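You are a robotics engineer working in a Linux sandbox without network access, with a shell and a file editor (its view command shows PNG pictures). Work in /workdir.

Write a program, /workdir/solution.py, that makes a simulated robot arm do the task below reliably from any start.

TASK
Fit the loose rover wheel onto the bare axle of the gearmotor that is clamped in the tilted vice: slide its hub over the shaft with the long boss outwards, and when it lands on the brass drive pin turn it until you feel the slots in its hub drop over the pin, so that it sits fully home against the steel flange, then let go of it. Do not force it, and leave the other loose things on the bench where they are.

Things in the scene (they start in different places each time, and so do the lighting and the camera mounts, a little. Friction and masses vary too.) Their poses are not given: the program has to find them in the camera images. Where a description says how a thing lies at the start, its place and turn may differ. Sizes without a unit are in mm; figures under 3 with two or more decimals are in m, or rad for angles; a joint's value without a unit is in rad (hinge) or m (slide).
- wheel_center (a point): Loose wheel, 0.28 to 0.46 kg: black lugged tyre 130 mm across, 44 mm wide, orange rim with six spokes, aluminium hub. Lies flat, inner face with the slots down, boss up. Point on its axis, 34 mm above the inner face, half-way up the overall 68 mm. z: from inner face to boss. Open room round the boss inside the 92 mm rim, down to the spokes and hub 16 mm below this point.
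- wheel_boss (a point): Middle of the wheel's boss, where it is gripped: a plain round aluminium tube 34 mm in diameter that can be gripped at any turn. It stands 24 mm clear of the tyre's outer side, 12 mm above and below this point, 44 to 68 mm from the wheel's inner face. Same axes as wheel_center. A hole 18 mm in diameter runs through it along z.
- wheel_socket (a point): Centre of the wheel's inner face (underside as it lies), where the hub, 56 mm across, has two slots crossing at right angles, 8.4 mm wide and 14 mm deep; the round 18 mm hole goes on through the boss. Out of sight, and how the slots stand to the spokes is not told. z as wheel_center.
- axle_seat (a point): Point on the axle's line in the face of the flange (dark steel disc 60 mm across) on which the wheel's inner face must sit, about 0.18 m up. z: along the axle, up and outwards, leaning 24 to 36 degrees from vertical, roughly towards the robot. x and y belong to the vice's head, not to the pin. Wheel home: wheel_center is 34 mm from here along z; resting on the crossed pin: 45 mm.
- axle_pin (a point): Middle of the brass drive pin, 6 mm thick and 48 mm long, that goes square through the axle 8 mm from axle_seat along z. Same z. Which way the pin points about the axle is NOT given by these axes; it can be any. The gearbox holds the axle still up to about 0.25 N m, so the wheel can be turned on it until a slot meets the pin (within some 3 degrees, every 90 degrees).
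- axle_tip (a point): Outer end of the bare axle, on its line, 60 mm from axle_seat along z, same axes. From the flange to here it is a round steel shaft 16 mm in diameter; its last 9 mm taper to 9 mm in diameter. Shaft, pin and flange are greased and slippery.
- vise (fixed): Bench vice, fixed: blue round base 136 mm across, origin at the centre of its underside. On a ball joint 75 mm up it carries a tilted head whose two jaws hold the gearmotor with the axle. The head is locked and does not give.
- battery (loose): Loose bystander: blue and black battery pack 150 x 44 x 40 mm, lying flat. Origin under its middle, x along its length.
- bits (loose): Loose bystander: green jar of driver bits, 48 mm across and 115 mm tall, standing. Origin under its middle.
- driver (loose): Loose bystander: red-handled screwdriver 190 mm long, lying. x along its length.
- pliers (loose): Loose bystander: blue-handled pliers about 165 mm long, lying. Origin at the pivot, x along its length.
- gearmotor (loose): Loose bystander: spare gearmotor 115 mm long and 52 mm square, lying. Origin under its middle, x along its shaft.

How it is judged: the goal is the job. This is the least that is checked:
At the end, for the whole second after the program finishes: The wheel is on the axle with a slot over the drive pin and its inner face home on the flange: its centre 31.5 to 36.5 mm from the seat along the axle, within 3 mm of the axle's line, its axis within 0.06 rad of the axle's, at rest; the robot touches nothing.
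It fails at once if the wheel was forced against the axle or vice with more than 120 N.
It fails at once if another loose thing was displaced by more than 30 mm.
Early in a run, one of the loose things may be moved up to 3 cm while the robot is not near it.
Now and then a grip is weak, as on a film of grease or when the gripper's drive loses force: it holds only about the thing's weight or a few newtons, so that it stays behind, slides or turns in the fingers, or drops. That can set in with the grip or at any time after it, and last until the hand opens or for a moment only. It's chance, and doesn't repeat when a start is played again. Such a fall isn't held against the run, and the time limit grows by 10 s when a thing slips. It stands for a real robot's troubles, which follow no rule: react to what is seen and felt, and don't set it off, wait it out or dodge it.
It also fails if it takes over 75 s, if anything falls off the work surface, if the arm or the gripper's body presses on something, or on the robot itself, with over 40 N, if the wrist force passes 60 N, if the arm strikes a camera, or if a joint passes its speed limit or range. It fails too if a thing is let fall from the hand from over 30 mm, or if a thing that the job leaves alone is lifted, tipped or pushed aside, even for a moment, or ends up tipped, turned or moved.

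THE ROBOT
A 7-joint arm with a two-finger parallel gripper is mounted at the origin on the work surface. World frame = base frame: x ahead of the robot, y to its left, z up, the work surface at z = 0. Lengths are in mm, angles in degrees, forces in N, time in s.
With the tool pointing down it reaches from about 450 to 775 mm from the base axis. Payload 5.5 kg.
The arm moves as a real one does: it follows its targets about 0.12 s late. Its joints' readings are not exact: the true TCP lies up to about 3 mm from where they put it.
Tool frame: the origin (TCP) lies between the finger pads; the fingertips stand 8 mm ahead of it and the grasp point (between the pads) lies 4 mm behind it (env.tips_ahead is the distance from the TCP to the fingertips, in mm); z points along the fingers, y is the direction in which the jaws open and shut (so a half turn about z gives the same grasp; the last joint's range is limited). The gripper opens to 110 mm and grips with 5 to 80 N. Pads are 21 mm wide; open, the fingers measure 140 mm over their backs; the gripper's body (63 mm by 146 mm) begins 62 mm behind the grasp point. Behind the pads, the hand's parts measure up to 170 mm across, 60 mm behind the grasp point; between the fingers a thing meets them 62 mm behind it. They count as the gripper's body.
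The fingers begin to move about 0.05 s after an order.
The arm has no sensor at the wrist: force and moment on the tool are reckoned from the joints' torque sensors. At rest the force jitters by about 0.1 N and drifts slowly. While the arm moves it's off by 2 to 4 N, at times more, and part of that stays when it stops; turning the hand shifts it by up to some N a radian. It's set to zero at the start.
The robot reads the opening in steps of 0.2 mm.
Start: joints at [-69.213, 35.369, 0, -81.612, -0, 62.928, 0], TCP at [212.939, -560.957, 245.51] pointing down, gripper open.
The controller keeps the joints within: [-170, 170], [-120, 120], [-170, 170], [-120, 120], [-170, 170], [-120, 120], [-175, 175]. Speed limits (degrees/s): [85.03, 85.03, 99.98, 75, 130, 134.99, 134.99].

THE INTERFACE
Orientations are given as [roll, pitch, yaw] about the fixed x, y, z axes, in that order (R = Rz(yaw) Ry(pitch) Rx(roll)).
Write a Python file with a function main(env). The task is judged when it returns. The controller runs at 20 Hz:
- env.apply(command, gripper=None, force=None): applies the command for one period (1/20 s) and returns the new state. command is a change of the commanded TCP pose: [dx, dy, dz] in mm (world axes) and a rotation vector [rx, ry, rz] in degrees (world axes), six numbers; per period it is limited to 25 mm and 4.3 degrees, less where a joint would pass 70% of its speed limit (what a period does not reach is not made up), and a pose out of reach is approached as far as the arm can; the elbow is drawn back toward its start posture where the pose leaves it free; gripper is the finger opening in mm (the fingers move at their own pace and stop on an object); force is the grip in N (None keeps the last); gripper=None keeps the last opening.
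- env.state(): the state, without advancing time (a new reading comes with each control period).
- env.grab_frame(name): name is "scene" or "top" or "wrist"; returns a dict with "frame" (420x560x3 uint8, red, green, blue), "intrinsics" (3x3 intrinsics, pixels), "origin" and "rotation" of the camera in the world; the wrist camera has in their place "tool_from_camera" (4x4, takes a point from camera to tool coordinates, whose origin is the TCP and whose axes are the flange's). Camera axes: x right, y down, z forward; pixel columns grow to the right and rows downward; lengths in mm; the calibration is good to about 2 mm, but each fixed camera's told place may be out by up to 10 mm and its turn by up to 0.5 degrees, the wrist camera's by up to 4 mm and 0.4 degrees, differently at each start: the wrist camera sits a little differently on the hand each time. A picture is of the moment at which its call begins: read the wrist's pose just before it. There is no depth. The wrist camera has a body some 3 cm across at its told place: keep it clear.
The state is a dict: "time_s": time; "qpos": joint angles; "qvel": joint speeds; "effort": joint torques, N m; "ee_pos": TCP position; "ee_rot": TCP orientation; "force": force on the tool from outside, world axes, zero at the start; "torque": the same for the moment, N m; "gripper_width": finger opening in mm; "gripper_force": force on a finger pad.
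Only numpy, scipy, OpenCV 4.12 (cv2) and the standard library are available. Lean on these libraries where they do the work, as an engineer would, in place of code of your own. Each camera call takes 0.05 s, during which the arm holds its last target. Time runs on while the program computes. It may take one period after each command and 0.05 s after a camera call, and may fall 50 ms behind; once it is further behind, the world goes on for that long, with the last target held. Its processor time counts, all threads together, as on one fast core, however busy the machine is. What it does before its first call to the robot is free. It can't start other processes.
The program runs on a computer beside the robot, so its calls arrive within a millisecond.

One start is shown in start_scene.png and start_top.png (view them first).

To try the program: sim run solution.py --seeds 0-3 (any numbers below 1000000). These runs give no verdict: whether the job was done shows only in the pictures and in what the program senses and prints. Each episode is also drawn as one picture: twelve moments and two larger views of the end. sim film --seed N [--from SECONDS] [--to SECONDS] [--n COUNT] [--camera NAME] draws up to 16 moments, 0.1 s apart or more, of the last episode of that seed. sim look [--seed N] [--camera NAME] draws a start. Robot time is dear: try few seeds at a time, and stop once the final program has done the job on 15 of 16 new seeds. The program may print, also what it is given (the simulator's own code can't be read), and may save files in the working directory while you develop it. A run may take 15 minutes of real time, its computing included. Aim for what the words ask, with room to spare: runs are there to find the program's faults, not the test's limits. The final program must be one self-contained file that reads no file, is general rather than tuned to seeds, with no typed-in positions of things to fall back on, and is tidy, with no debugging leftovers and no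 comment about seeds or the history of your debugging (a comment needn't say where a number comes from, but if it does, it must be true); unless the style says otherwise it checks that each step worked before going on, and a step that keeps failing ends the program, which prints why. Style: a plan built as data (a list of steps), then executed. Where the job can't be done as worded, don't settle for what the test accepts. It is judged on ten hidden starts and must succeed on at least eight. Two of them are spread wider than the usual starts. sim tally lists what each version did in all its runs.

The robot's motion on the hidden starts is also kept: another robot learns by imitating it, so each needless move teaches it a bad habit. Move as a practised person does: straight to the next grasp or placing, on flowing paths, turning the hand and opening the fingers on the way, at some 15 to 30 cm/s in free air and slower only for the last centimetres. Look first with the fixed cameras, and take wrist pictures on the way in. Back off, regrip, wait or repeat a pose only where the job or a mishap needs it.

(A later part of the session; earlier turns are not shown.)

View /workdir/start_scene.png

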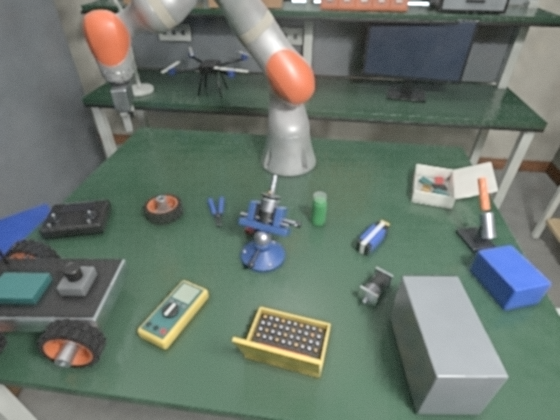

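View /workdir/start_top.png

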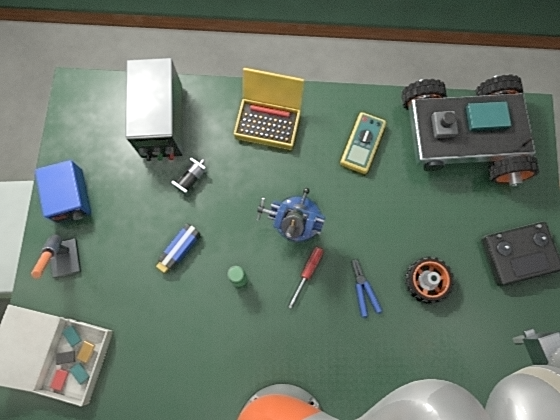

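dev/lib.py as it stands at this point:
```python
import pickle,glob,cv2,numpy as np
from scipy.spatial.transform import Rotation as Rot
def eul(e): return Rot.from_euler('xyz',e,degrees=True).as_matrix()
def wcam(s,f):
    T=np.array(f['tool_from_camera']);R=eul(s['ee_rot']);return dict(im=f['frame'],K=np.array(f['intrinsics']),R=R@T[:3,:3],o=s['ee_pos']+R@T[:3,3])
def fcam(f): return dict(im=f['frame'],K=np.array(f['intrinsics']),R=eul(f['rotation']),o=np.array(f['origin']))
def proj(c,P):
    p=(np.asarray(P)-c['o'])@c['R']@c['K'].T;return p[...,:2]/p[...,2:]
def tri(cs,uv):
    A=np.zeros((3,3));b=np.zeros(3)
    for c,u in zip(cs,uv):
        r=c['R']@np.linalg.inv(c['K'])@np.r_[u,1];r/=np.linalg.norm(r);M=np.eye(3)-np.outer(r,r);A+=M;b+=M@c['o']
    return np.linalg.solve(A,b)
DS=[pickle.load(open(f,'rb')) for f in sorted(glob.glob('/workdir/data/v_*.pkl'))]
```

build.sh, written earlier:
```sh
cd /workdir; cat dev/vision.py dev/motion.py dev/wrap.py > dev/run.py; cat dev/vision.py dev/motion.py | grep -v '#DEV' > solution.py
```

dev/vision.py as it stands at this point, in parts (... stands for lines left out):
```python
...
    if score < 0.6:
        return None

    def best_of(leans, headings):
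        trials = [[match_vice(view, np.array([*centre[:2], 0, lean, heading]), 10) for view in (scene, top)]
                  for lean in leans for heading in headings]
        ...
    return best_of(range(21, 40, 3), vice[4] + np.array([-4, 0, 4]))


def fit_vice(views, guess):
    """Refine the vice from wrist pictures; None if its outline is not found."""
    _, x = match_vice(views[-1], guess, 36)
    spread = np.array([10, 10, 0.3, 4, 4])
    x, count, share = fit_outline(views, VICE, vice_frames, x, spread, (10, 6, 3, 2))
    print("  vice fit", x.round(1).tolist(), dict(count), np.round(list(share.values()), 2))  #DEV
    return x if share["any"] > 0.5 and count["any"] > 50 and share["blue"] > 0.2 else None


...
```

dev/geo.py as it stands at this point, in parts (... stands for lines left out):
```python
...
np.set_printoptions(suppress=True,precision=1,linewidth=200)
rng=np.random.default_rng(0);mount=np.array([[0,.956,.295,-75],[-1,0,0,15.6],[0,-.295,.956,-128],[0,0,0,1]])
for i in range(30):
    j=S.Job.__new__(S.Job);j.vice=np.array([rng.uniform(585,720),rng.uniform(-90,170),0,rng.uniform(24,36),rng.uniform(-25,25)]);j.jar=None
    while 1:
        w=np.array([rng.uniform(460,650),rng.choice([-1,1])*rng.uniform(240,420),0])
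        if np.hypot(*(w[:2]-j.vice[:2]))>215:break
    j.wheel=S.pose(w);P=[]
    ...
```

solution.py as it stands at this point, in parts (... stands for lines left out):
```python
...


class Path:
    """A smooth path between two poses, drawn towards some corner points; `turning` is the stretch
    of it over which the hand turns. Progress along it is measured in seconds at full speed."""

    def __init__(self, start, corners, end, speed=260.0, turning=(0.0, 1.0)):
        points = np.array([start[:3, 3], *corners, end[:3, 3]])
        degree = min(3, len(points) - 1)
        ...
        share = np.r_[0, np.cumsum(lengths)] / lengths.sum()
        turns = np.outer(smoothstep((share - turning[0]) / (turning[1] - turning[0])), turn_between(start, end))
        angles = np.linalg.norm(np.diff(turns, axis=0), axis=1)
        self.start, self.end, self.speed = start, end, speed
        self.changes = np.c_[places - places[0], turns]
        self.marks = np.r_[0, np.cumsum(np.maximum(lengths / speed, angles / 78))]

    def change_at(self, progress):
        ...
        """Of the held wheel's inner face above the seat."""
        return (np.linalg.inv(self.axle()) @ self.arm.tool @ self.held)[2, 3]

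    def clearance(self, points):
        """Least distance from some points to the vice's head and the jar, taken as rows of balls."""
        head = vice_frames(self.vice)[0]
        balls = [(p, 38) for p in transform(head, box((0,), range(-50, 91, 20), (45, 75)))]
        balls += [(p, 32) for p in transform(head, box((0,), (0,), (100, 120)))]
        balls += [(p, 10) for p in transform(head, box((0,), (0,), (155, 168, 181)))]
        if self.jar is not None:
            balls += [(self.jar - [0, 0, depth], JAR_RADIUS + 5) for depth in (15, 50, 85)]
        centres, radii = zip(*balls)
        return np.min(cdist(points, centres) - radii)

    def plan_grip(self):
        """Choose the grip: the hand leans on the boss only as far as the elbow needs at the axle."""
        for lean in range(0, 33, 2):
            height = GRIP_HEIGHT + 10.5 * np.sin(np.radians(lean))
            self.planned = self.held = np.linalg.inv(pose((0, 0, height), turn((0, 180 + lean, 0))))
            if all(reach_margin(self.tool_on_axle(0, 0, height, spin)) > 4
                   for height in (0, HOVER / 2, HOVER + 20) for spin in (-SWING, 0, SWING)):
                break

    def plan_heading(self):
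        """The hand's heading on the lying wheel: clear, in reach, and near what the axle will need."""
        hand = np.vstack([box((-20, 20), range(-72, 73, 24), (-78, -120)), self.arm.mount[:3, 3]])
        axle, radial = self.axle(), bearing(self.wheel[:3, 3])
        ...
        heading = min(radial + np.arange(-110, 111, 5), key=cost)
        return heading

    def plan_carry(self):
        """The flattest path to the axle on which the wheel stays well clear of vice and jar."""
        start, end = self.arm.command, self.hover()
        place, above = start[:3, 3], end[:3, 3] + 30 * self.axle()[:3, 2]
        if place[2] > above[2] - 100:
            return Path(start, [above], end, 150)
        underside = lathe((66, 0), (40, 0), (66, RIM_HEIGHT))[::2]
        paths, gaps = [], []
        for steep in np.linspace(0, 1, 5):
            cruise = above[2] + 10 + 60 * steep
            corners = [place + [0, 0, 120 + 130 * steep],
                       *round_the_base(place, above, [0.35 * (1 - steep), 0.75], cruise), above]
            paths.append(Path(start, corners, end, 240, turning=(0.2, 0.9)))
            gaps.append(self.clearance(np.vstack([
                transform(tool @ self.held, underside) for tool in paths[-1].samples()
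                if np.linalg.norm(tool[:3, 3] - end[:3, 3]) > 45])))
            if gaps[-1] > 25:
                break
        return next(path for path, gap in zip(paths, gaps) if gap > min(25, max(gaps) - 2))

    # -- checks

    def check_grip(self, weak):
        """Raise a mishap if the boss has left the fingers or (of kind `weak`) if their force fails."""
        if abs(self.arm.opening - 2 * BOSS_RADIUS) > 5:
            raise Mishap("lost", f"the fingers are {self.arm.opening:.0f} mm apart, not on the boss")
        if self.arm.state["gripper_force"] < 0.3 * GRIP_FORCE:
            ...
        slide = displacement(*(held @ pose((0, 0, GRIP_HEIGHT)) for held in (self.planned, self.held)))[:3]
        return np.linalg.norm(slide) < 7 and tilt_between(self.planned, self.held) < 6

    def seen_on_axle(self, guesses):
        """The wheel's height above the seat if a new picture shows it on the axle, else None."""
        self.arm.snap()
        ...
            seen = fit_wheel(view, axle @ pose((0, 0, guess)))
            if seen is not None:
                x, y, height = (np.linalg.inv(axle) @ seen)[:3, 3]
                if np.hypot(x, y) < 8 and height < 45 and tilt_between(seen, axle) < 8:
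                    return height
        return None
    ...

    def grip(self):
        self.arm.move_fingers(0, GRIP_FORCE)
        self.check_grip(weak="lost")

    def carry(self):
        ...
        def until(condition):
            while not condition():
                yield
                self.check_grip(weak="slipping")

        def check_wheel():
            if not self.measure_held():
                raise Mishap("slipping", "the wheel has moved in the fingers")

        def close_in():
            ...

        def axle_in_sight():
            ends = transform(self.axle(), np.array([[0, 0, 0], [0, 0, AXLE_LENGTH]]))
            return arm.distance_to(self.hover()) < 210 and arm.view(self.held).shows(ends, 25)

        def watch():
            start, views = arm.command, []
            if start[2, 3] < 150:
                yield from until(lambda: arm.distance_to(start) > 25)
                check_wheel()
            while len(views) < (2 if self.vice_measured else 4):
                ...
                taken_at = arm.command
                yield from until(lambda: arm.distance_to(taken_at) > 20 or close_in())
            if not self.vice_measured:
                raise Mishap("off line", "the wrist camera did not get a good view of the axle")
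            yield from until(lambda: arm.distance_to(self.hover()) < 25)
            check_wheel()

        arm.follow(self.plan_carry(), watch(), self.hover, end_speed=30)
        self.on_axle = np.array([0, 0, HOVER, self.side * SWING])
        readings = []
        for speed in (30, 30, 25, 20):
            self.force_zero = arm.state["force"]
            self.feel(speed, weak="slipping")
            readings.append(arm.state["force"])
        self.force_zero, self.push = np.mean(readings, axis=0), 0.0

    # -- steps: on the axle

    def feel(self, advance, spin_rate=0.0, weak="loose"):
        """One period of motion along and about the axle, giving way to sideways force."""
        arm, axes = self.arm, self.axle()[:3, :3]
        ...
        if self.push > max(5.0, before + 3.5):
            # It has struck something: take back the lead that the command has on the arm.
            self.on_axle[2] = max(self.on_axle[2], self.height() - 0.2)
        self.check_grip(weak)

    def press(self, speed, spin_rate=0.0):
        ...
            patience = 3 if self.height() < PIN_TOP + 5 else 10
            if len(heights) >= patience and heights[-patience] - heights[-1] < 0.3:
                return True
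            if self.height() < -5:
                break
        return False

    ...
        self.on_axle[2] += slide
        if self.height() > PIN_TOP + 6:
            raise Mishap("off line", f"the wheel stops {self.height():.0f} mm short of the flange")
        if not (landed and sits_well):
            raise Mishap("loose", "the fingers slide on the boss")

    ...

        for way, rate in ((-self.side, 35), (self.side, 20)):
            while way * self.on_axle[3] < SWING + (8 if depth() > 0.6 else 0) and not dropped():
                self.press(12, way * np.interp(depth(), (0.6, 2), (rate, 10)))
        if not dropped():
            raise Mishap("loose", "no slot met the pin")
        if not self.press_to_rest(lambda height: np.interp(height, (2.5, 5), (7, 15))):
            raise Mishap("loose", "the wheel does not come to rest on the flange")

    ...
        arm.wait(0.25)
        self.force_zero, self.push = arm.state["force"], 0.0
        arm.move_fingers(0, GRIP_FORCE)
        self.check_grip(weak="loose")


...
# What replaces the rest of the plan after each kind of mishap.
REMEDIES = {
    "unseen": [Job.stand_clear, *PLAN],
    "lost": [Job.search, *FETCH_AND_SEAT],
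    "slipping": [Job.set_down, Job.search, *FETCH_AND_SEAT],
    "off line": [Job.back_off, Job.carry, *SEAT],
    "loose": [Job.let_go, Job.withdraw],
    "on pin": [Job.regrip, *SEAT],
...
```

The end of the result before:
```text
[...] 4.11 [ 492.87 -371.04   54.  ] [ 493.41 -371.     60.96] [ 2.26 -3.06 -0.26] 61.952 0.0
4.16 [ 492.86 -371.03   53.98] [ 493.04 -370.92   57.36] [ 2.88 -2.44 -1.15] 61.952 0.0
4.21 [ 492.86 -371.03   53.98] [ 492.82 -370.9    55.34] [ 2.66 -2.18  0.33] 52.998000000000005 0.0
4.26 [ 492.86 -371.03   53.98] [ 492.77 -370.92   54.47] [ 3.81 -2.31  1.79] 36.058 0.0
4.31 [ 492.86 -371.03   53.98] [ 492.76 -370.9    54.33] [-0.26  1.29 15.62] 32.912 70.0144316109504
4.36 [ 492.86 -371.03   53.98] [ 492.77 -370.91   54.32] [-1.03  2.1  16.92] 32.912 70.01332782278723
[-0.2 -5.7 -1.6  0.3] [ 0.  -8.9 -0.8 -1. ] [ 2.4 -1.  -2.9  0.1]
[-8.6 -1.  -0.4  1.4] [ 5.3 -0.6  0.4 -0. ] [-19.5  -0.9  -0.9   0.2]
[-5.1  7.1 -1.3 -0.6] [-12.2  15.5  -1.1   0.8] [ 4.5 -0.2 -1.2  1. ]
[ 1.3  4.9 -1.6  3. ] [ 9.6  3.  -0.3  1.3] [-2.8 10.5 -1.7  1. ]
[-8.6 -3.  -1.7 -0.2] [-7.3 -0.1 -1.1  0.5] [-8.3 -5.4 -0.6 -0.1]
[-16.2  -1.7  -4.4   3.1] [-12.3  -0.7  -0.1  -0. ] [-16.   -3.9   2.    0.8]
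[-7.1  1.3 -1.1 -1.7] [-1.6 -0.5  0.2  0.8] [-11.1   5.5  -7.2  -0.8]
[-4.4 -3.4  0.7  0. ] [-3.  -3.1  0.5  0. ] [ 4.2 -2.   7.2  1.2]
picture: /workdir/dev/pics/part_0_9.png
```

View /workdir/dev/pics/part_0_9.png

```bash
cd /workdir; sim look --seed 9 --camera top; sim film --seed 14 --from 7.5 --to 14.5 --n 12 --camera wrist; ls -t pics | head -3
```

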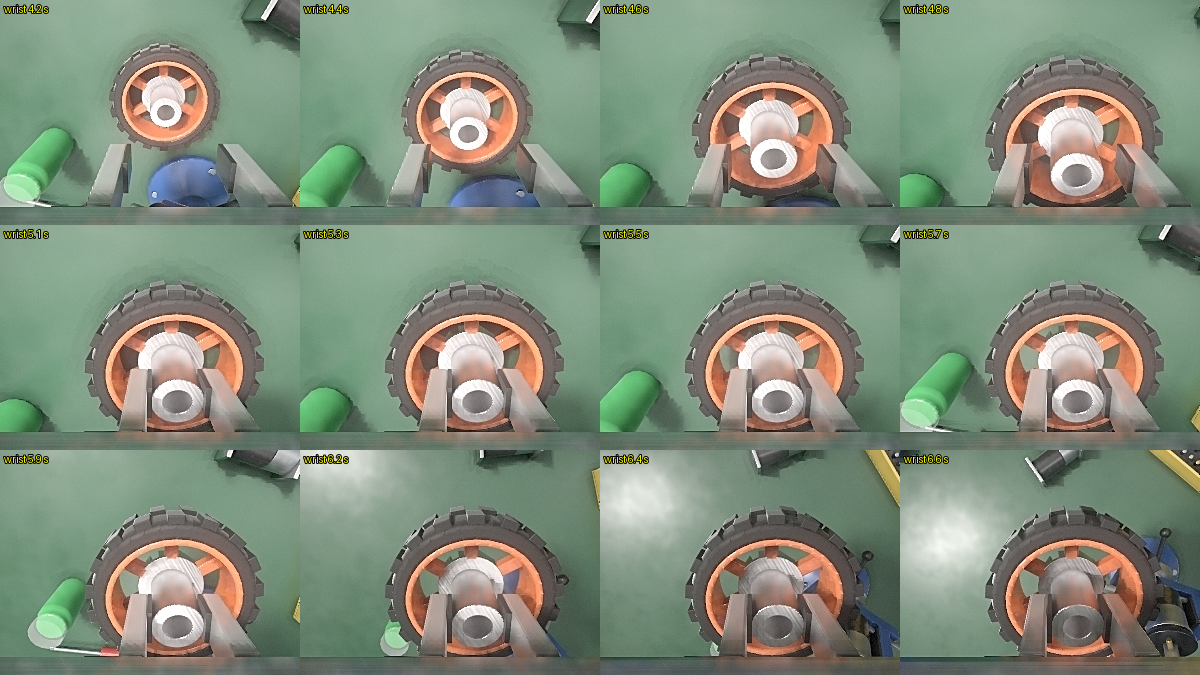

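```text
picture: /workdir/pics/look_2.png
picture: /workdir/pics/part_0_14.png
part_0_14.png
look_2.png
film_30_15.png
```

View /workdir/pics/look_2.png

View /workdir/pics/part_0_14.png

```bash
cd /workdir/dev; python3 - <<'E'
import pickle,cv2,numpy as np
np.set_printoptions(suppress=True,precision=1,linewidth=200,threshold=100000)
d=pickle.load(open('/workdir/data/r_631_42.pkl','rb'))
for c,s in d['log']:
    if 4.2<s['time_s']<6.4: print(round(s['time_s'],2),s['ee_pos'],s['force'],s['gripper_width'])
d=pickle.load(open('/workdir/data/r_597_-76.pkl','rb'))
print([(round(s['time_s'],2),round(s['gripper_force'])) for c,s in d['log'] if 4.8<s['time_s']<8])
E
```

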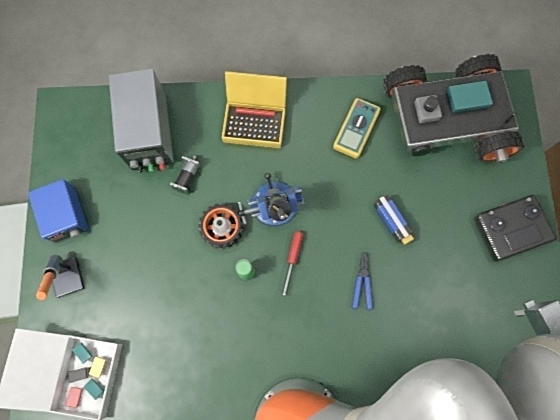

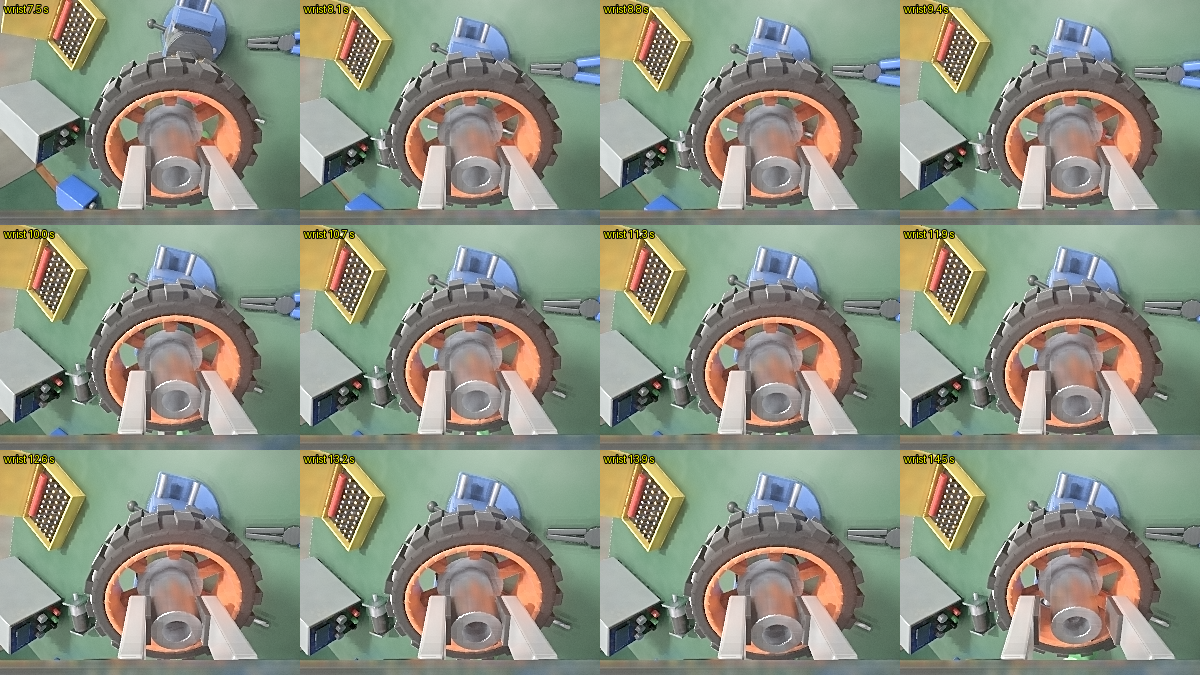

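```text
4.29 [581.6 215.  137.5] [-7.   3.6  0. ] 61.952
4.34 [581.9 215.5 128.8] [-4.8  2.9  1.9] 61.952
4.39 [582.  215.7 118. ] [-6.5  3.1  0.1] 61.952
4.44 [581.9 215.5 106.7] [-4.9  2.1 -2.1] 61.952
4.49 [581.7 215.2  96. ] [-5.6  2.7 -1.1] 61.952
4.54 [581.5 214.8  86.2] [-4.8  1.8 -0.8] 61.952
4.59 [581.4 214.5  77.6] [-6.1  2.3 -0.8] 61.952
4.64 [581.4 214.1  70.5] [-5.2  1.4 -1.7] 61.952
4.69 [581.3 213.8  64.5] [-5.3  0.7 -2.5] 61.952
4.74 [581.3 213.6  60. ] [-5.2  1.4 -1.9] 61.952
4.79 [581.2 213.4  57.2] [-6.2  2.9 -1.4] 61.952
4.84 [581.3 213.3  55.8] [-5.4  3.3 -1.7] 52.998000000000005
4.89 [581.3 213.3  55.3] [-5.2  3.2 -0.4] 36.058
4.94 [581.3 213.3  55.2] [-8.9  2.5  8. ] 32.912
4.99 [581.3 213.3  55.2] [-9.4  2.5  8.5] 32.912
5.04 [581.3 213.3  55.2] [-7.8  2.5  2.8] 32.912
5.09 [581.3 213.3  55.7] [-4.7  3.3 -4.5] 32.912
5.14 [581.2 213.3  57.5] [-5.8  2.6 -6.1] 32.912
5.19 [581.2 213.2  61. ] [-6.2  2.4 -6.2] 32.912
5.24 [581.2 213.2  66.2] [-4.5  3.  -7.1] 32.912
5.34 [581.6 213.3  78.4] [-4.5  2.3 -6.5] 32.912
5.39 [581.5 213.   84.5] [-4.2  2.2 -9.3] 32.912
5.44 [581.6 212.5  93.6] [-5.1  1.9 -6.5] 32.912
5.49 [581.9 212.1 104.5] [-5.9  2.1 -6.4] 32.912
5.54 [582.1 211.6 116.2] [-4.7  2.1 -5.2] 32.912
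5.59 [582.2 211.  128.1] [-5.9  3.2 -4.3] 32.912
5.64 [582.2 210.4 140.1] [-4.6  2.4 -4.7] 32.912
5.69 [582.2 209.7 152.1] [-5.4  2.4 -6. ] 32.912
5.74 [582.  209.  164.1] [-4.7  2.7 -4.4] 32.912
5.79 [581.7 208.2 176.1] [-5.1  2.3 -4.9] 32.912
5.84 [581.4 207.2 188. ] [-5.8  3.4 -5.3] 32.912
5.89 [581.  206.  199.9] [-4.1  1.6 -4.5] 32.912
5.94 [580.6 204.7 211.3] [-4.7  3.9 -4. ] 32.912
5.99 [580.2 203.3 221.9] [-4.6  3.5 -3.1] 32.912
6.04 [579.8 201.8 231.5] [-5.5  2.4 -3.5] 32.912
6.09 [579.2 200.3 240.4] [-3.7  3.9 -2.7] 32.912
6.14 [578.8 198.8 248.7] [-4.5  3.5 -4.5] 32.912
6.19 [578.3 197.3 256.6] [-3.5  4.2 -4.5] 32.912
6.24 [577.7 195.6 264. ] [-4.3  1.9 -4.9] 32.912
6.29 [577.1 193.8 271.1] [-5.2  3.  -3.7] 32.912
6.34 [576.4 191.8 278. ] [-4.1  3.4 -5.1] 32.912
6.39 [575.7 189.8 284.6] [-3.3  3.8 -4.4] 32.912
[(4.83, 0), (4.88, 70), (4.93, 70), (4.98, 70), (5.03, 70), (5.08, 57), (5.13, 56), (5.18, 55), (5.28, 55), (5.33, 55), (5.38, 55), (5.43, 55), (5.48, 55), (5.53, 55), (5.58, 55), (5.63, 55), (5.68, 55), (5.73, 55), (5.78, 55), (5.83, 55), (5.88, 55), (5.93, 55), (5.98, 55), (6.03, 55), (6.08, 55), (6.13, 55), (6.18, 55), (6.23, 55), (6.28, 55), (6.33, 55), (6.38, 55), (6.43, 55), (6.48, 55), (6.53, 55), (6.58, 55), (6.63, 55), (6.68, 55), (6.73, 55), (6.78, 55), (6.83, 55), (6.88, 55), (6.93, 55), (6.98, 55), (7.03, 55), (7.08, 55), (7.13, 55), (7.23, 55), (7.28, 55), (7.38, 55), (7.43, 55), (7.48, 55), (7.53, 55), (7.58, 55), (7.68, 55), (7.73, 55), (7.78, 55), (7.83, 55), (7.88, 55), (7.93, 55), (7.98, 55)]
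```

```bash
cd /workdir/dev; cat > ov.py <<'E'
from lib import *
import sys,vision as V
o=[]
for n in sys.argv[1:]:
    d=pickle.load(open(f'/workdir/data/r_{n}.pkl','rb'));row=[]
    for s,f in d['shots'][3:5]:
        T=V.pose(s['ee_pos'],eul(s['ee_rot']));held=np.linalg.inv(V.pose((0,0,54),V.turn((0,180,0))))
        w=V.View(f,T@d['mount'],[V.transform(T@held,V.WHEEL_BULK)],380);fr=V.vice_frames(d['vice']);im=cv2.resize(w.image,None,fx=3,fy=3,interpolation=cv2.INTER_CUBIC)
        for e in V.find_edges(w,V.VICE,fr,2):
            for p,q in zip(w.project(V.transform(fr[e.part.frame],e.points)),e.pixels):
                cv2.circle(im,tuple(np.round(p*3+1).astype(int)),1,(255,255,0),-1);cv2.circle(im,tuple(np.round(q*3+1).astype(int)),1,(255,0,0),-1)
        u=int(np.clip(w.project(V.seat_of(d['vice'])[:3,3])[0]*3-420,0,840));row.append(im[:600,u:u+840])
    o.append(np.hstack(row))
cv2.imwrite('../pics/z.png',np.vstack(o)[:,:,::-1])
E
python3 ov.py 599_-107 652_139 704_-12
```

View /workdir/pics/z.png

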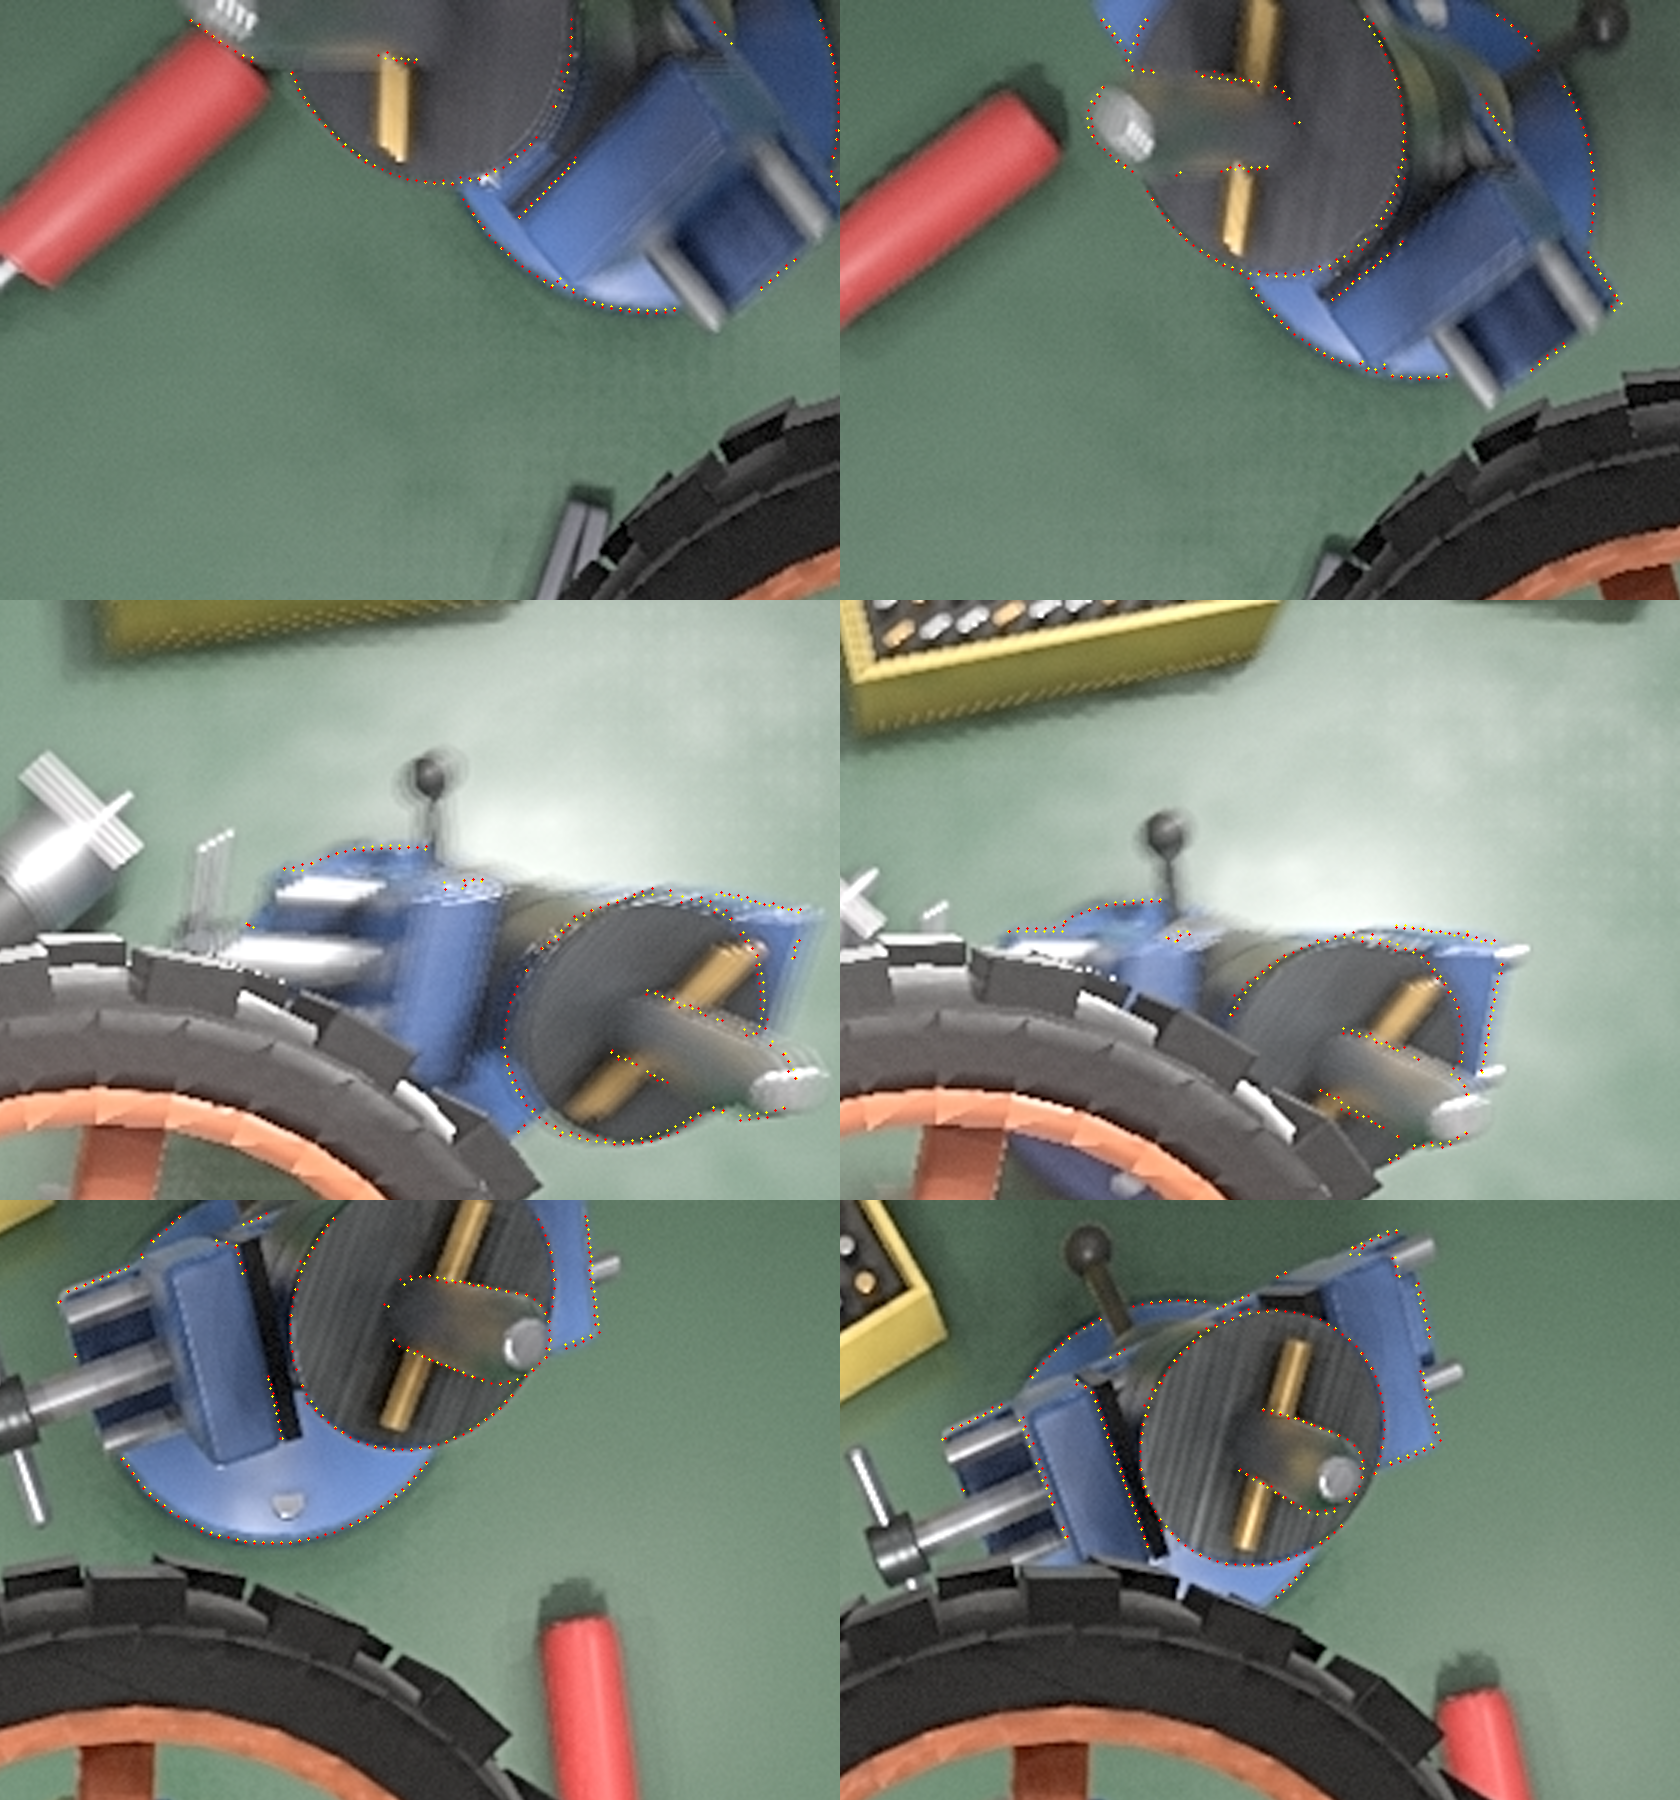

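```bash
cd /workdir; python3 - <<'E'
s=open('dev/vision.py').read()
i=s.index("    def best_of(");j=s.index("def fit_vice")
s=s[:i]+'''    def match_both(lean, heading):
        return [match_vice(view, np.array([*centre[:2], 0, lean, heading]), 10) for view in (scene, top)]

    def total(matches):
        return matches[0][0] + matches[1][0]

    _, (_, vice) = max((match_both(30, heading) for heading in range(-60, 61, 10)), key=total)
    _, (_, vice) = max((match_both(lean, vice[4] + change) for lean in range(21, 40, 3) for change in (-4, 0, 4)),
                       key=total)
    vice, _, _ = fit_outline([top], VICE, vice_frames, vice, VICE_SPREAD, (4, 3, 2, 2))
    return (vice + match_vice(scene, vice, 12)[1]) / 2


'''+s[j:]
s=s.replace("    spread = np.array([10, 10, 0.3, 4, 4])\n","").replace("vice_frames, x, spread, (10","vice_frames, x, VICE_SPREAD, (10")
s=s.replace("WHEEL = [\n","""VICE_SPREAD = np.array([10, 10, 0.3, 4, 4])  # how freely a fit may change x, y, z, lean and heading
# The vice's head as balls (x, y, z, radius), for keeping clear of it.
VICE_BALLS = np.array(
    [(0, y, z, 36) for y in (-30, 0, 30) for z in (45, 80)] + [(0, y, 42, 30) for y in (-58, 58)]
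    + [(0, y, 68, 12) for y in (70, 85, 100)] + [(x, 100, 68, 6) for x in (-30, -18, 18, 30)]
    + [(0, 0, 120, 32)] + [(0, 0, z, 10) for z in (155, 168, 181)], float)
WHEEL = [
""")
s=s.replace('share["any"] > 0.5 and count["any"] > 50','share["any"] > 0.45 and count["any"] > 50')
open('dev/vision.py','w').write(s)

s=open('dev/motion.py').read()
s=s.replace('''    """A smooth path between two poses, drawn towards some corner points; `turning` is the stretch
    of it over which the hand turns. Progress along it is measured in seconds at full speed."""

    def __init__(self, start, corners, end, speed=260.0, turning=(0.0, 1.0)):''','''    """A smooth path between two poses, drawn towards some corner points. `turning` is the stretch
    of it over which the hand turns, `late_speed` a lower speed for its last 20 cm. Progress along
    it is measured in seconds at those speeds."""

    def __init__(self, start, corners, end, speed=260.0, turning=(0.0, 1.0), late_speed=None):''')
s=s.replace('''        self.start, self.end, self.speed = start, end, speed
''','''        self.start, self.end, self.speed = start, end, late_speed or speed
        speeds = np.interp((1 - share[1:]) * lengths.sum(), (190, 260), (self.speed, speed))
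''').replace("lengths / speed, angles","lengths / speeds, angles")
i=s.index("    def clearance(");j=s.index("    def plan_heading")
s=s[:i]+'''    def clearance(self, points):
        """Least distance from some points to the vice's head and the jar."""
        balls = np.c_[transform(vice_frames(self.vice)[0], VICE_BALLS[:, :3]), VICE_BALLS[:, 3]]
        if self.jar is not None:
            balls = np.vstack([balls, [(*self.jar[:2], z, JAR_RADIUS + 5) for z in (30, 65, 100)]])
        return np.min(cdist(points, balls[:, :3]) - balls[:, 3])

    def elbow_room(self):
        """The least reach margin over all that the hand has to do at the axle."""
        return min(reach_margin(self.tool_on_axle(0, 0, height, spin))
                   for height in (0, HOVER / 2, HOVER + 10) for spin in (-SWING, 0, SWING))

    def plan_grip(self):
        """Choose the grip: the hand leans on the boss only as far as the elbow needs at the axle."""
        for lean in range(0, 35, 2):
            height = GRIP_HEIGHT + 10.5 * np.sin(np.radians(lean))
            self.planned = self.held = np.linalg.inv(pose((0, 0, height), turn((0, 180 + lean, 0))))
            if self.elbow_room() > (5 if self.vice_measured else 14):
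                break
        print("  lean", lean)  #DEV

'''+s[j:]
i=s.index("    def plan_carry");j=s.index("    # -- checks")
s=s[:i]+'''    def plan_carry(self):
        """The most direct path to the axle on which the wheel stays well clear of vice and jar."""
        start, end = self.arm.command, self.hover()
        place, above = start[:3, 3], end[:3, 3] + 30 * self.axle()[:3, 2]
        if place[2] > above[2] - 100:
            return Path(start, [above], end, 140)
        away = (place - self.vice[:3]) * [1, 1, 0]
        away /= np.linalg.norm(away)
        outline = lathe((66, 0), (40, 0), (66, RIM_HEIGHT))[::2]
        paths, gaps = [], []
        for sidestep, steep in itertools.product((0, 20, 45), (0, 0.3, 0.6, 1)):
            aside = place + sidestep * away
            corners = [place + [0, 0, 50], aside + [0, 0, 65]] if sidestep else []
            corners += [aside + [0, 0, 120 + 110 * steep],
                        *round_the_base(aside, above, [0.35 * (1 - steep), 0.75], above[2] + 10 + 60 * steep), above]
            paths.append(Path(start, corners, end, 250, turning=(0.2, 0.9), late_speed=140))
            gaps.append(self.clearance(np.vstack([
                transform(tool @ self.held, outline) for tool in paths[-1].samples()
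                if tool[2, 3] > place[2] + 20 and np.linalg.norm(tool[:3, 3] - end[:3, 3]) > 45])))
            if gaps[-1] > 24:
                break
        print("  gaps", np.round(gaps))  #DEV
        return next(path for path, gap in zip(paths, gaps) if gap > min(24, max(gaps) - 2))

'''+s[j:]
i=s.index("    def check_grip");j=s.index("    def seen_on_axle")
s=s[:i]+'''    def check_hold(self):
        if abs(self.arm.opening - 2 * BOSS_RADIUS) > 5:
            raise Mishap("lost", f"the fingers are {self.arm.opening:.0f} mm apart, not on the boss")

    def grip_is_weak(self):
        return self.arm.state["gripper_force"] < 0.85 * GRIP_FORCE

    def measure_held(self, allowed_slide=7):
        """Update the wheel's pose in the hand from a new picture; tells whether it still sits well."""
        self.arm.snap()
        tool = self.arm.tool
        seen = fit_wheel(self.arm.view(), tool @ self.held)
        if seen is None:
            return False
        self.held = np.linalg.inv(tool) @ seen
        slide = displacement(*(held @ pose((0, 0, GRIP_HEIGHT)) for held in (self.planned, self.held)))[:3]
        print("  held", self.arm.state["time_s"], slide.round(1), round(tilt_between(self.planned, self.held), 1), round(self.arm.state["gripper_force"]))  #DEV
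        return np.linalg.norm(slide) < allowed_slide and tilt_between(self.planned, self.held) < 7

'''+s[j:]
s=s.replace("np.hypot(x, y) < 8","np.hypot(x, y) < 11").replace("arm.distance_to(self.hover()) < 210 and","arm.distance_to(self.hover()) < 190 and")
s=s.replace('self.check_grip(weak="lost")','self.check_hold()').replace('self.check_grip(weak="loose")','self.check_hold()').replace("self.check_grip(weak)","self.check_hold()")
s=s.replace('''                self.check_grip(weak="slipping")

        def check_wheel():
            if not self.measure_held():
''','''                self.check_hold()
                if self.grip_is_weak() and arm.command[2, 3] < 150:
                    raise Mishap("slipping", "the grip has lost force")

        def check_wheel(allowed_slide):
            if not self.measure_held(allowed_slide):
''')
s=s.replace("> 25)\n                check_wheel()","> 25)\n                check_wheel(5)").replace("check_wheel()","check_wheel(14)")
s=s.replace('self.feel(speed, weak="slipping")','self.feel(speed)').replace(', weak="loose"):','):')
s=s.replace('''good view of the axle")
''','''good view of the axle")
            if self.elbow_room() < -9:
                raise Mishap("cramped", "the elbow has no room at the axle with this grip")
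''')
s=s.replace('''    "off line": [''','''    "cramped": [Job.set_down, Job.search, Job.rise, *FETCH_AND_SEAT],
    "off line": [''').replace("Job.search, Job.rise, ","Job.search, ")
s=s.replace('''            if self.height() < -5:
                break''','''            if self.height() < -5 or (self.grip_is_weak() and self.push > 4 and self.height() < PIN_TOP + 3):
                break''')
s=s.replace('''        if not (landed and sits_well):''','''        if not (landed and sits_well) or self.grip_is_weak():''')
s=s.replace('''(rate, 10)))
''','''(rate, 10)))
                if self.grip_is_weak():
                    raise Mishap("loose", "the grip has lost force")
''')
open('dev/motion.py','w').write(s)
s=open('dev/geo.py').read()
s=s.replace("j.jar=None","j.jar=None;j.vice_measured=False").replace("uniform(240,420)","uniform(190,460)").replace(">215",">160").replace("uniform(460,650)","uniform(400,640)")
open('dev/geo.py','w').write(s)
E
sh dev/build.sh; cd dev; python3 geo.py; cd ..;  sim run dev/run.py --seeds 9,11,15,16 | grep -v "wheel fit\|ring\|jar\|drawn"
```

```text
[671.  -19.9   0.   24.5 -24.2] [595.2 353.8] lean 0 reach 96 93 clear 91 [72, 51] T 4.6 2.8
[683.5  51.3   0.   35.2  15.8] [400.7 421.5] lean 8 reach 174 15 clear 100 [89, 36] T 4.6 3.1
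[589.5  99.7   0.   26.1  18.2] [ 530.  -304.1] lean 8 reach 152 20 clear 241 [75, 44] T 1.9 2.9
[588.8 -57.7   0.   32.    7.4] [ 547.7 -293.6] lean 24 reach 76 21 clear 66 [33, 32] T 2.0 2.5
[719.6 165.    0.   32.2   7.5] [565.2 226.5] lean 0 reach 169 59 clear 26 [25, 36] T 4.0 2.2
[682.4  46.6   0.   27.7  -0.7] [ 613.5 -442.2] lean 0 reach 38 38 clear 330 [98, 32] T 2.0 3.3
[633.3  58.6   0.   27.9   4.7] [481.1 430.4] lean 4 reach 128 21 clear 93 [71, 38] T 4.8 2.9
[615.7  72.    0.   25.   16.6] [ 588.9 -254.6] lean 0 reach 152 24 clear 166 [56, 42] T 2.2 2.7
[703.3 -74.8   0.   28.  -17.5] [508.1 252.3] lean 0 reach 145 77 clear 116 [77, 57] T 4.1 2.7
[592.   15.2   0.   26.4 -20.5] [539.3 270.6] lean 4 reach 158 19 clear 66 [47, 46] T 4.2 2.5
[675.7 -38.1   0.   35.3  -6.7] [425.3 440.3] lean 12 reach 132 15 clear 94 [110, 44] T 4.7 3.2
[644.5 158.2   0.   30.   -3.7] [548.9 458.7] lean 0 reach 77 31 clear 94 [50, 39] T 4.9 2.6
[713.1  29.6   0.   33.1  -0.1] [ 527. -302.] lean 0 reach 174 28 clear 232 [66, 43] T 1.9 2.8
[684.2  94.9   0.   35.2 -19.3] [575.  440.4] lean 0 reach 69 43 clear 92 [61, 47] T 4.8 2.6
[715.7 -86.2   0.   34.4  24.1] [ 629.7 -452.6] lean 0 reach 19 19 clear 213 [65, 49] T 2.0 2.7
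[705.1 123.8   0.   29.8 -13.4] [ 592.5 -439.4] lean 0 reach 57 57 clear 415 [147, 31] T 1.9 3.8
[620.9  50.1   0.   29.3  21.6] [409.7 355.9] lean 6 reach 140 19 clear 93 [65, 34] T 4.4 2.9
[588.8  97.    0.   24.2  12.9] [523.1 440.9] lean 4 reach 92 21 clear 106 [59, 32] T 4.8 2.9
[593.9 128.7   0.   24.8  -7.8] [503.3 341.8] lean 0 reach 172 29 clear 49 [33, 46] T 4.4 2.4
[619.9 -27.2   0.   34.7 -13.7] [429.9 267.8] lean 24 reach 172 20 clear 92 [62, 53] T 4.0 2.5
[664.1  54.1   0.   33.7   3. ] [ 469.2 -410.9] lean 12 reach 127 21 clear 332 [99, 39] T 1.6 3.2
[669.6 159.4   0.   28.4   2.6] [ 542.5 -419. ] lean 0 reach 108 56 clear 428 [132, 34] T 1.8 3.6
[604.6  15.7   0.   34.9 -22.8] [597.4 414. ] lean 20 reach 11 15 clear 130 [66, 38] T 4.7 2.8
[586.3   4.9   0.   24.9   7.6] [ 465.7 -379.7] lean 8 reach 160 19 clear 236 [74, 44] T 1.6 2.9
[712.4 -57.    0.   34.4 -22. ] [ 491.4 -322. ] lean 0 reach 165 35 clear 194 [56, 34] T 1.8 2.7
[716.8 111.7   0.   27.7 -11.5] [ 607.1 -428. ] lean 0 reach 52 52 clear 390 [120, 28] T 1.9 3.6
[653.9  -0.5   0.   35.9  -9.2] [ 443.9 -409.3] lean 18 reach 126 18 clear 281 [84, 32] T 1.6 3.1
[675.2 159.2   0.   35.1  12.4] [ 433.9 -382.9] lean 8 reach 174 13 clear 425 [131, 45] T 1.5 3.4
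[607.6  12.8   0.   34.9   3.1] [538.8 242.4] lean 28 reach 81 19 clear 42 [27, 25] T 4.0 2.5
[656.   46.1   0.   25.1  24.1] [ 537.1 -398.6] lean 0 reach 124 72 clear 302 [93, 51] T 1.8 3.0
seed 9: ran (17.45 s, 0.15 s of it while the program computed)
  peaks (forces smoothed over 0.04 s; joint_speed as a share of its limit): {'wrist_N': 19.98, 'joint_speed': 0.41}
  printed:
    survey 0.12
      survey [629.8  47.8   0.   31.9  12.5] [572. 208.]
    reach 0.3
      lean 14
      heading 65 -30 95
    grip 4.75
    carry 5.0
      gaps [-5. -6. -2.  2.  7. 14. 15. 14. 24. 31.]
      held 5.25 [ 2.4 -0.2  1. ] 0.6 70
      held 7.25 [ 2.6 -0.2  1. ] 0.6 70
      vice fit [629.0, 43.1, 5.3, 31.5, 12.5] {'any': 102, 'blue': 89} [0.7  0.51]
      held 7.45 [ 2.6 -0.2  1. ] 0.6 70
      vice fit [630.3, 42.3, 2.5, 32.5, 12.2] {'any': 181, 'blue': 160} [0.69 0.51]
      held 8.0 [ 2.6 -0.2  1. ] 0.7 70
    slide_on 8.55
    slide_on: the fingers slide on the boss
    let_go 11.6
      on axle [-3.   0.7  8.8  0.7]
    let_go: the wheel sits 9 mm off the flange
    regrip 11.95
    slide_on 12.55
      held 12.8 [ 2.7 -0.3  2.8] 0.9 70
    turn_home 12.85
    let_go 15.15
      on axle [-3.   0.2 -2.3  0.5]
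    withdraw 15.5
    The wheel is home on the axle.
    /workdir/data/r_630_42.pkl
    qmax [ 69.2  59.1  19.6 114.9  38.   84.   33.5]
seed 11: ran (13.75 s, 0.15 s of it while the program computed)
  peaks (forces smoothed over 0.04 s; joint_speed as a share of its limit): {'wrist_N': 17.04, 'joint_speed': 0.4}
  printed:
    survey 0.12
      survey [ 583.  -112.5    0.    25.2  -23.1] [ 420. -290.]
    reach 0.3
      lean 6
      heading 15 15 0
    grip 2.5
    carry 2.75
      gaps [39.]
      held 3.0 [ 2.3 -0.2  1.5] 1.2 70
      held 4.35 [ 2.3 -0.2  1.6] 1.1 70
      vice fit [599.6, -107.4, 1.8, 27.2, -22.1] {'any': 48, 'blue': 65} [0.61 0.52]
      held 4.55 [ 2.3 -0.2  1.6] 1.0 70
      vice fit [599.2, -107.3, 3.8, 27.1, -22.1] {'any': 110, 'blue': 133} [0.56 0.53]
      held 5.35 [ 2.3 -0.2  1.5] 1.2 70
    slide_on 5.95
      held 9.0 [ 2.4 -0.2  1.5] 1.5 70
    turn_home 9.05
    let_go 11.45
      on axle [-6.2 -0.8 -2.4  2.5]
    withdraw 11.8
    The wheel is home on the axle.
    /workdir/data/r_599_-107.pkl
    qmax [ 69.2  46.6  16.3 114.6  26.7  63.4  44.5]
seed 15: ran (16.76 s, 0.16 s of it while the program computed)
  peaks (forces smoothed over 0.04 s; joint_speed as a share of its limit): {'wrist_N': 16.32, 'joint_speed': 0.42}
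  printed:
    survey 0.12
      survey [650.9 143.   -0.   30.5 -19.7] [510. 470.]
    reach 0.31
      lean 0
      heading 3 4 1
    grip 5.71
    carry 5.96
      gaps [46.]
      held 6.2083 [ 0.3 -0.3  0. ] 0.3 70
      held 7.8083 [ 0.  -0.3 -0.2] 1.8 70
      vice fit [651.4, 140.1, 0.0, 30.2, -20.9] {'any': 85, 'blue': 63} [0.64 0.53]
      held 8.0083 [ 0.  -0.3 -0.2] 1.8 70
      vice fit [651.7, 140.0, 0.0, 30.3, -21.2] {'any': 130, 'blue': 113} [0.59 0.51]
      held 8.7083 [ 0.1 -0.3 -0.2] 1.8 70
    slide_on 9.31
      held 12.0583 [-0.  -0.3 -0.5] 2.6 70
    turn_home 12.11
    let_go 14.46
      on axle [-3.2  1.3 -0.3  1.1]
    withdraw 14.81
    The wheel is home on the axle.
    /workdir/data/r_651_139.pkl
    qmax [ 69.2  64.5  18.8 107.2  37.4  75.5  80.2]
seed 16: ran (16.54 s, 0.19 s of it while the program computed)
  peaks (forces smoothed over 0.04 s; joint_speed as a share of its limit): {'wrist_N': 19.77, 'joint_speed': 0.35}
  printed:
    survey 0.13
      survey [ 652.  -104.2    0.    31.5   -7.9] [344. 394.]
    reach 0.34
      lean 6
      heading 4 1 2
    grip 5.34
    carry 5.59
      gaps [42.]
      held 5.8417 [ 0.6 -0.2  0.7] 1.5 70
      held 8.2417 [ 0.4 -0.2  2.9] 2.8 70
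      vice fit [651.9, -104.3, 0.8, 31.8, -7.4] {'any': 90, 'blue': 88} [0.87 0.63]
      held 8.4417 [ 0.4 -0.2  2.8] 2.9 70
      vice fit [652.0, -104.2, 1.0, 31.8, -7.4] {'any': 222, 'blue': 200} [0.9  0.72]
      held 9.0917 [ 0.4 -0.2  2.8] 2.9 70
    slide_on 9.64
      held 12.3417 [ 0.5 -0.2  2.7] 3.6 70
    turn_home 12.39
    let_go 14.24
      on axle [-3.2  0.7 -0.   2.4]
    withdraw 14.59
    The wheel is home on the axle.
    /workdir/data/r_652_-104.pkl
    qmax [ 69.2  46.6  22.5 118.6  20.5  73.3  58.8]
4 run
```

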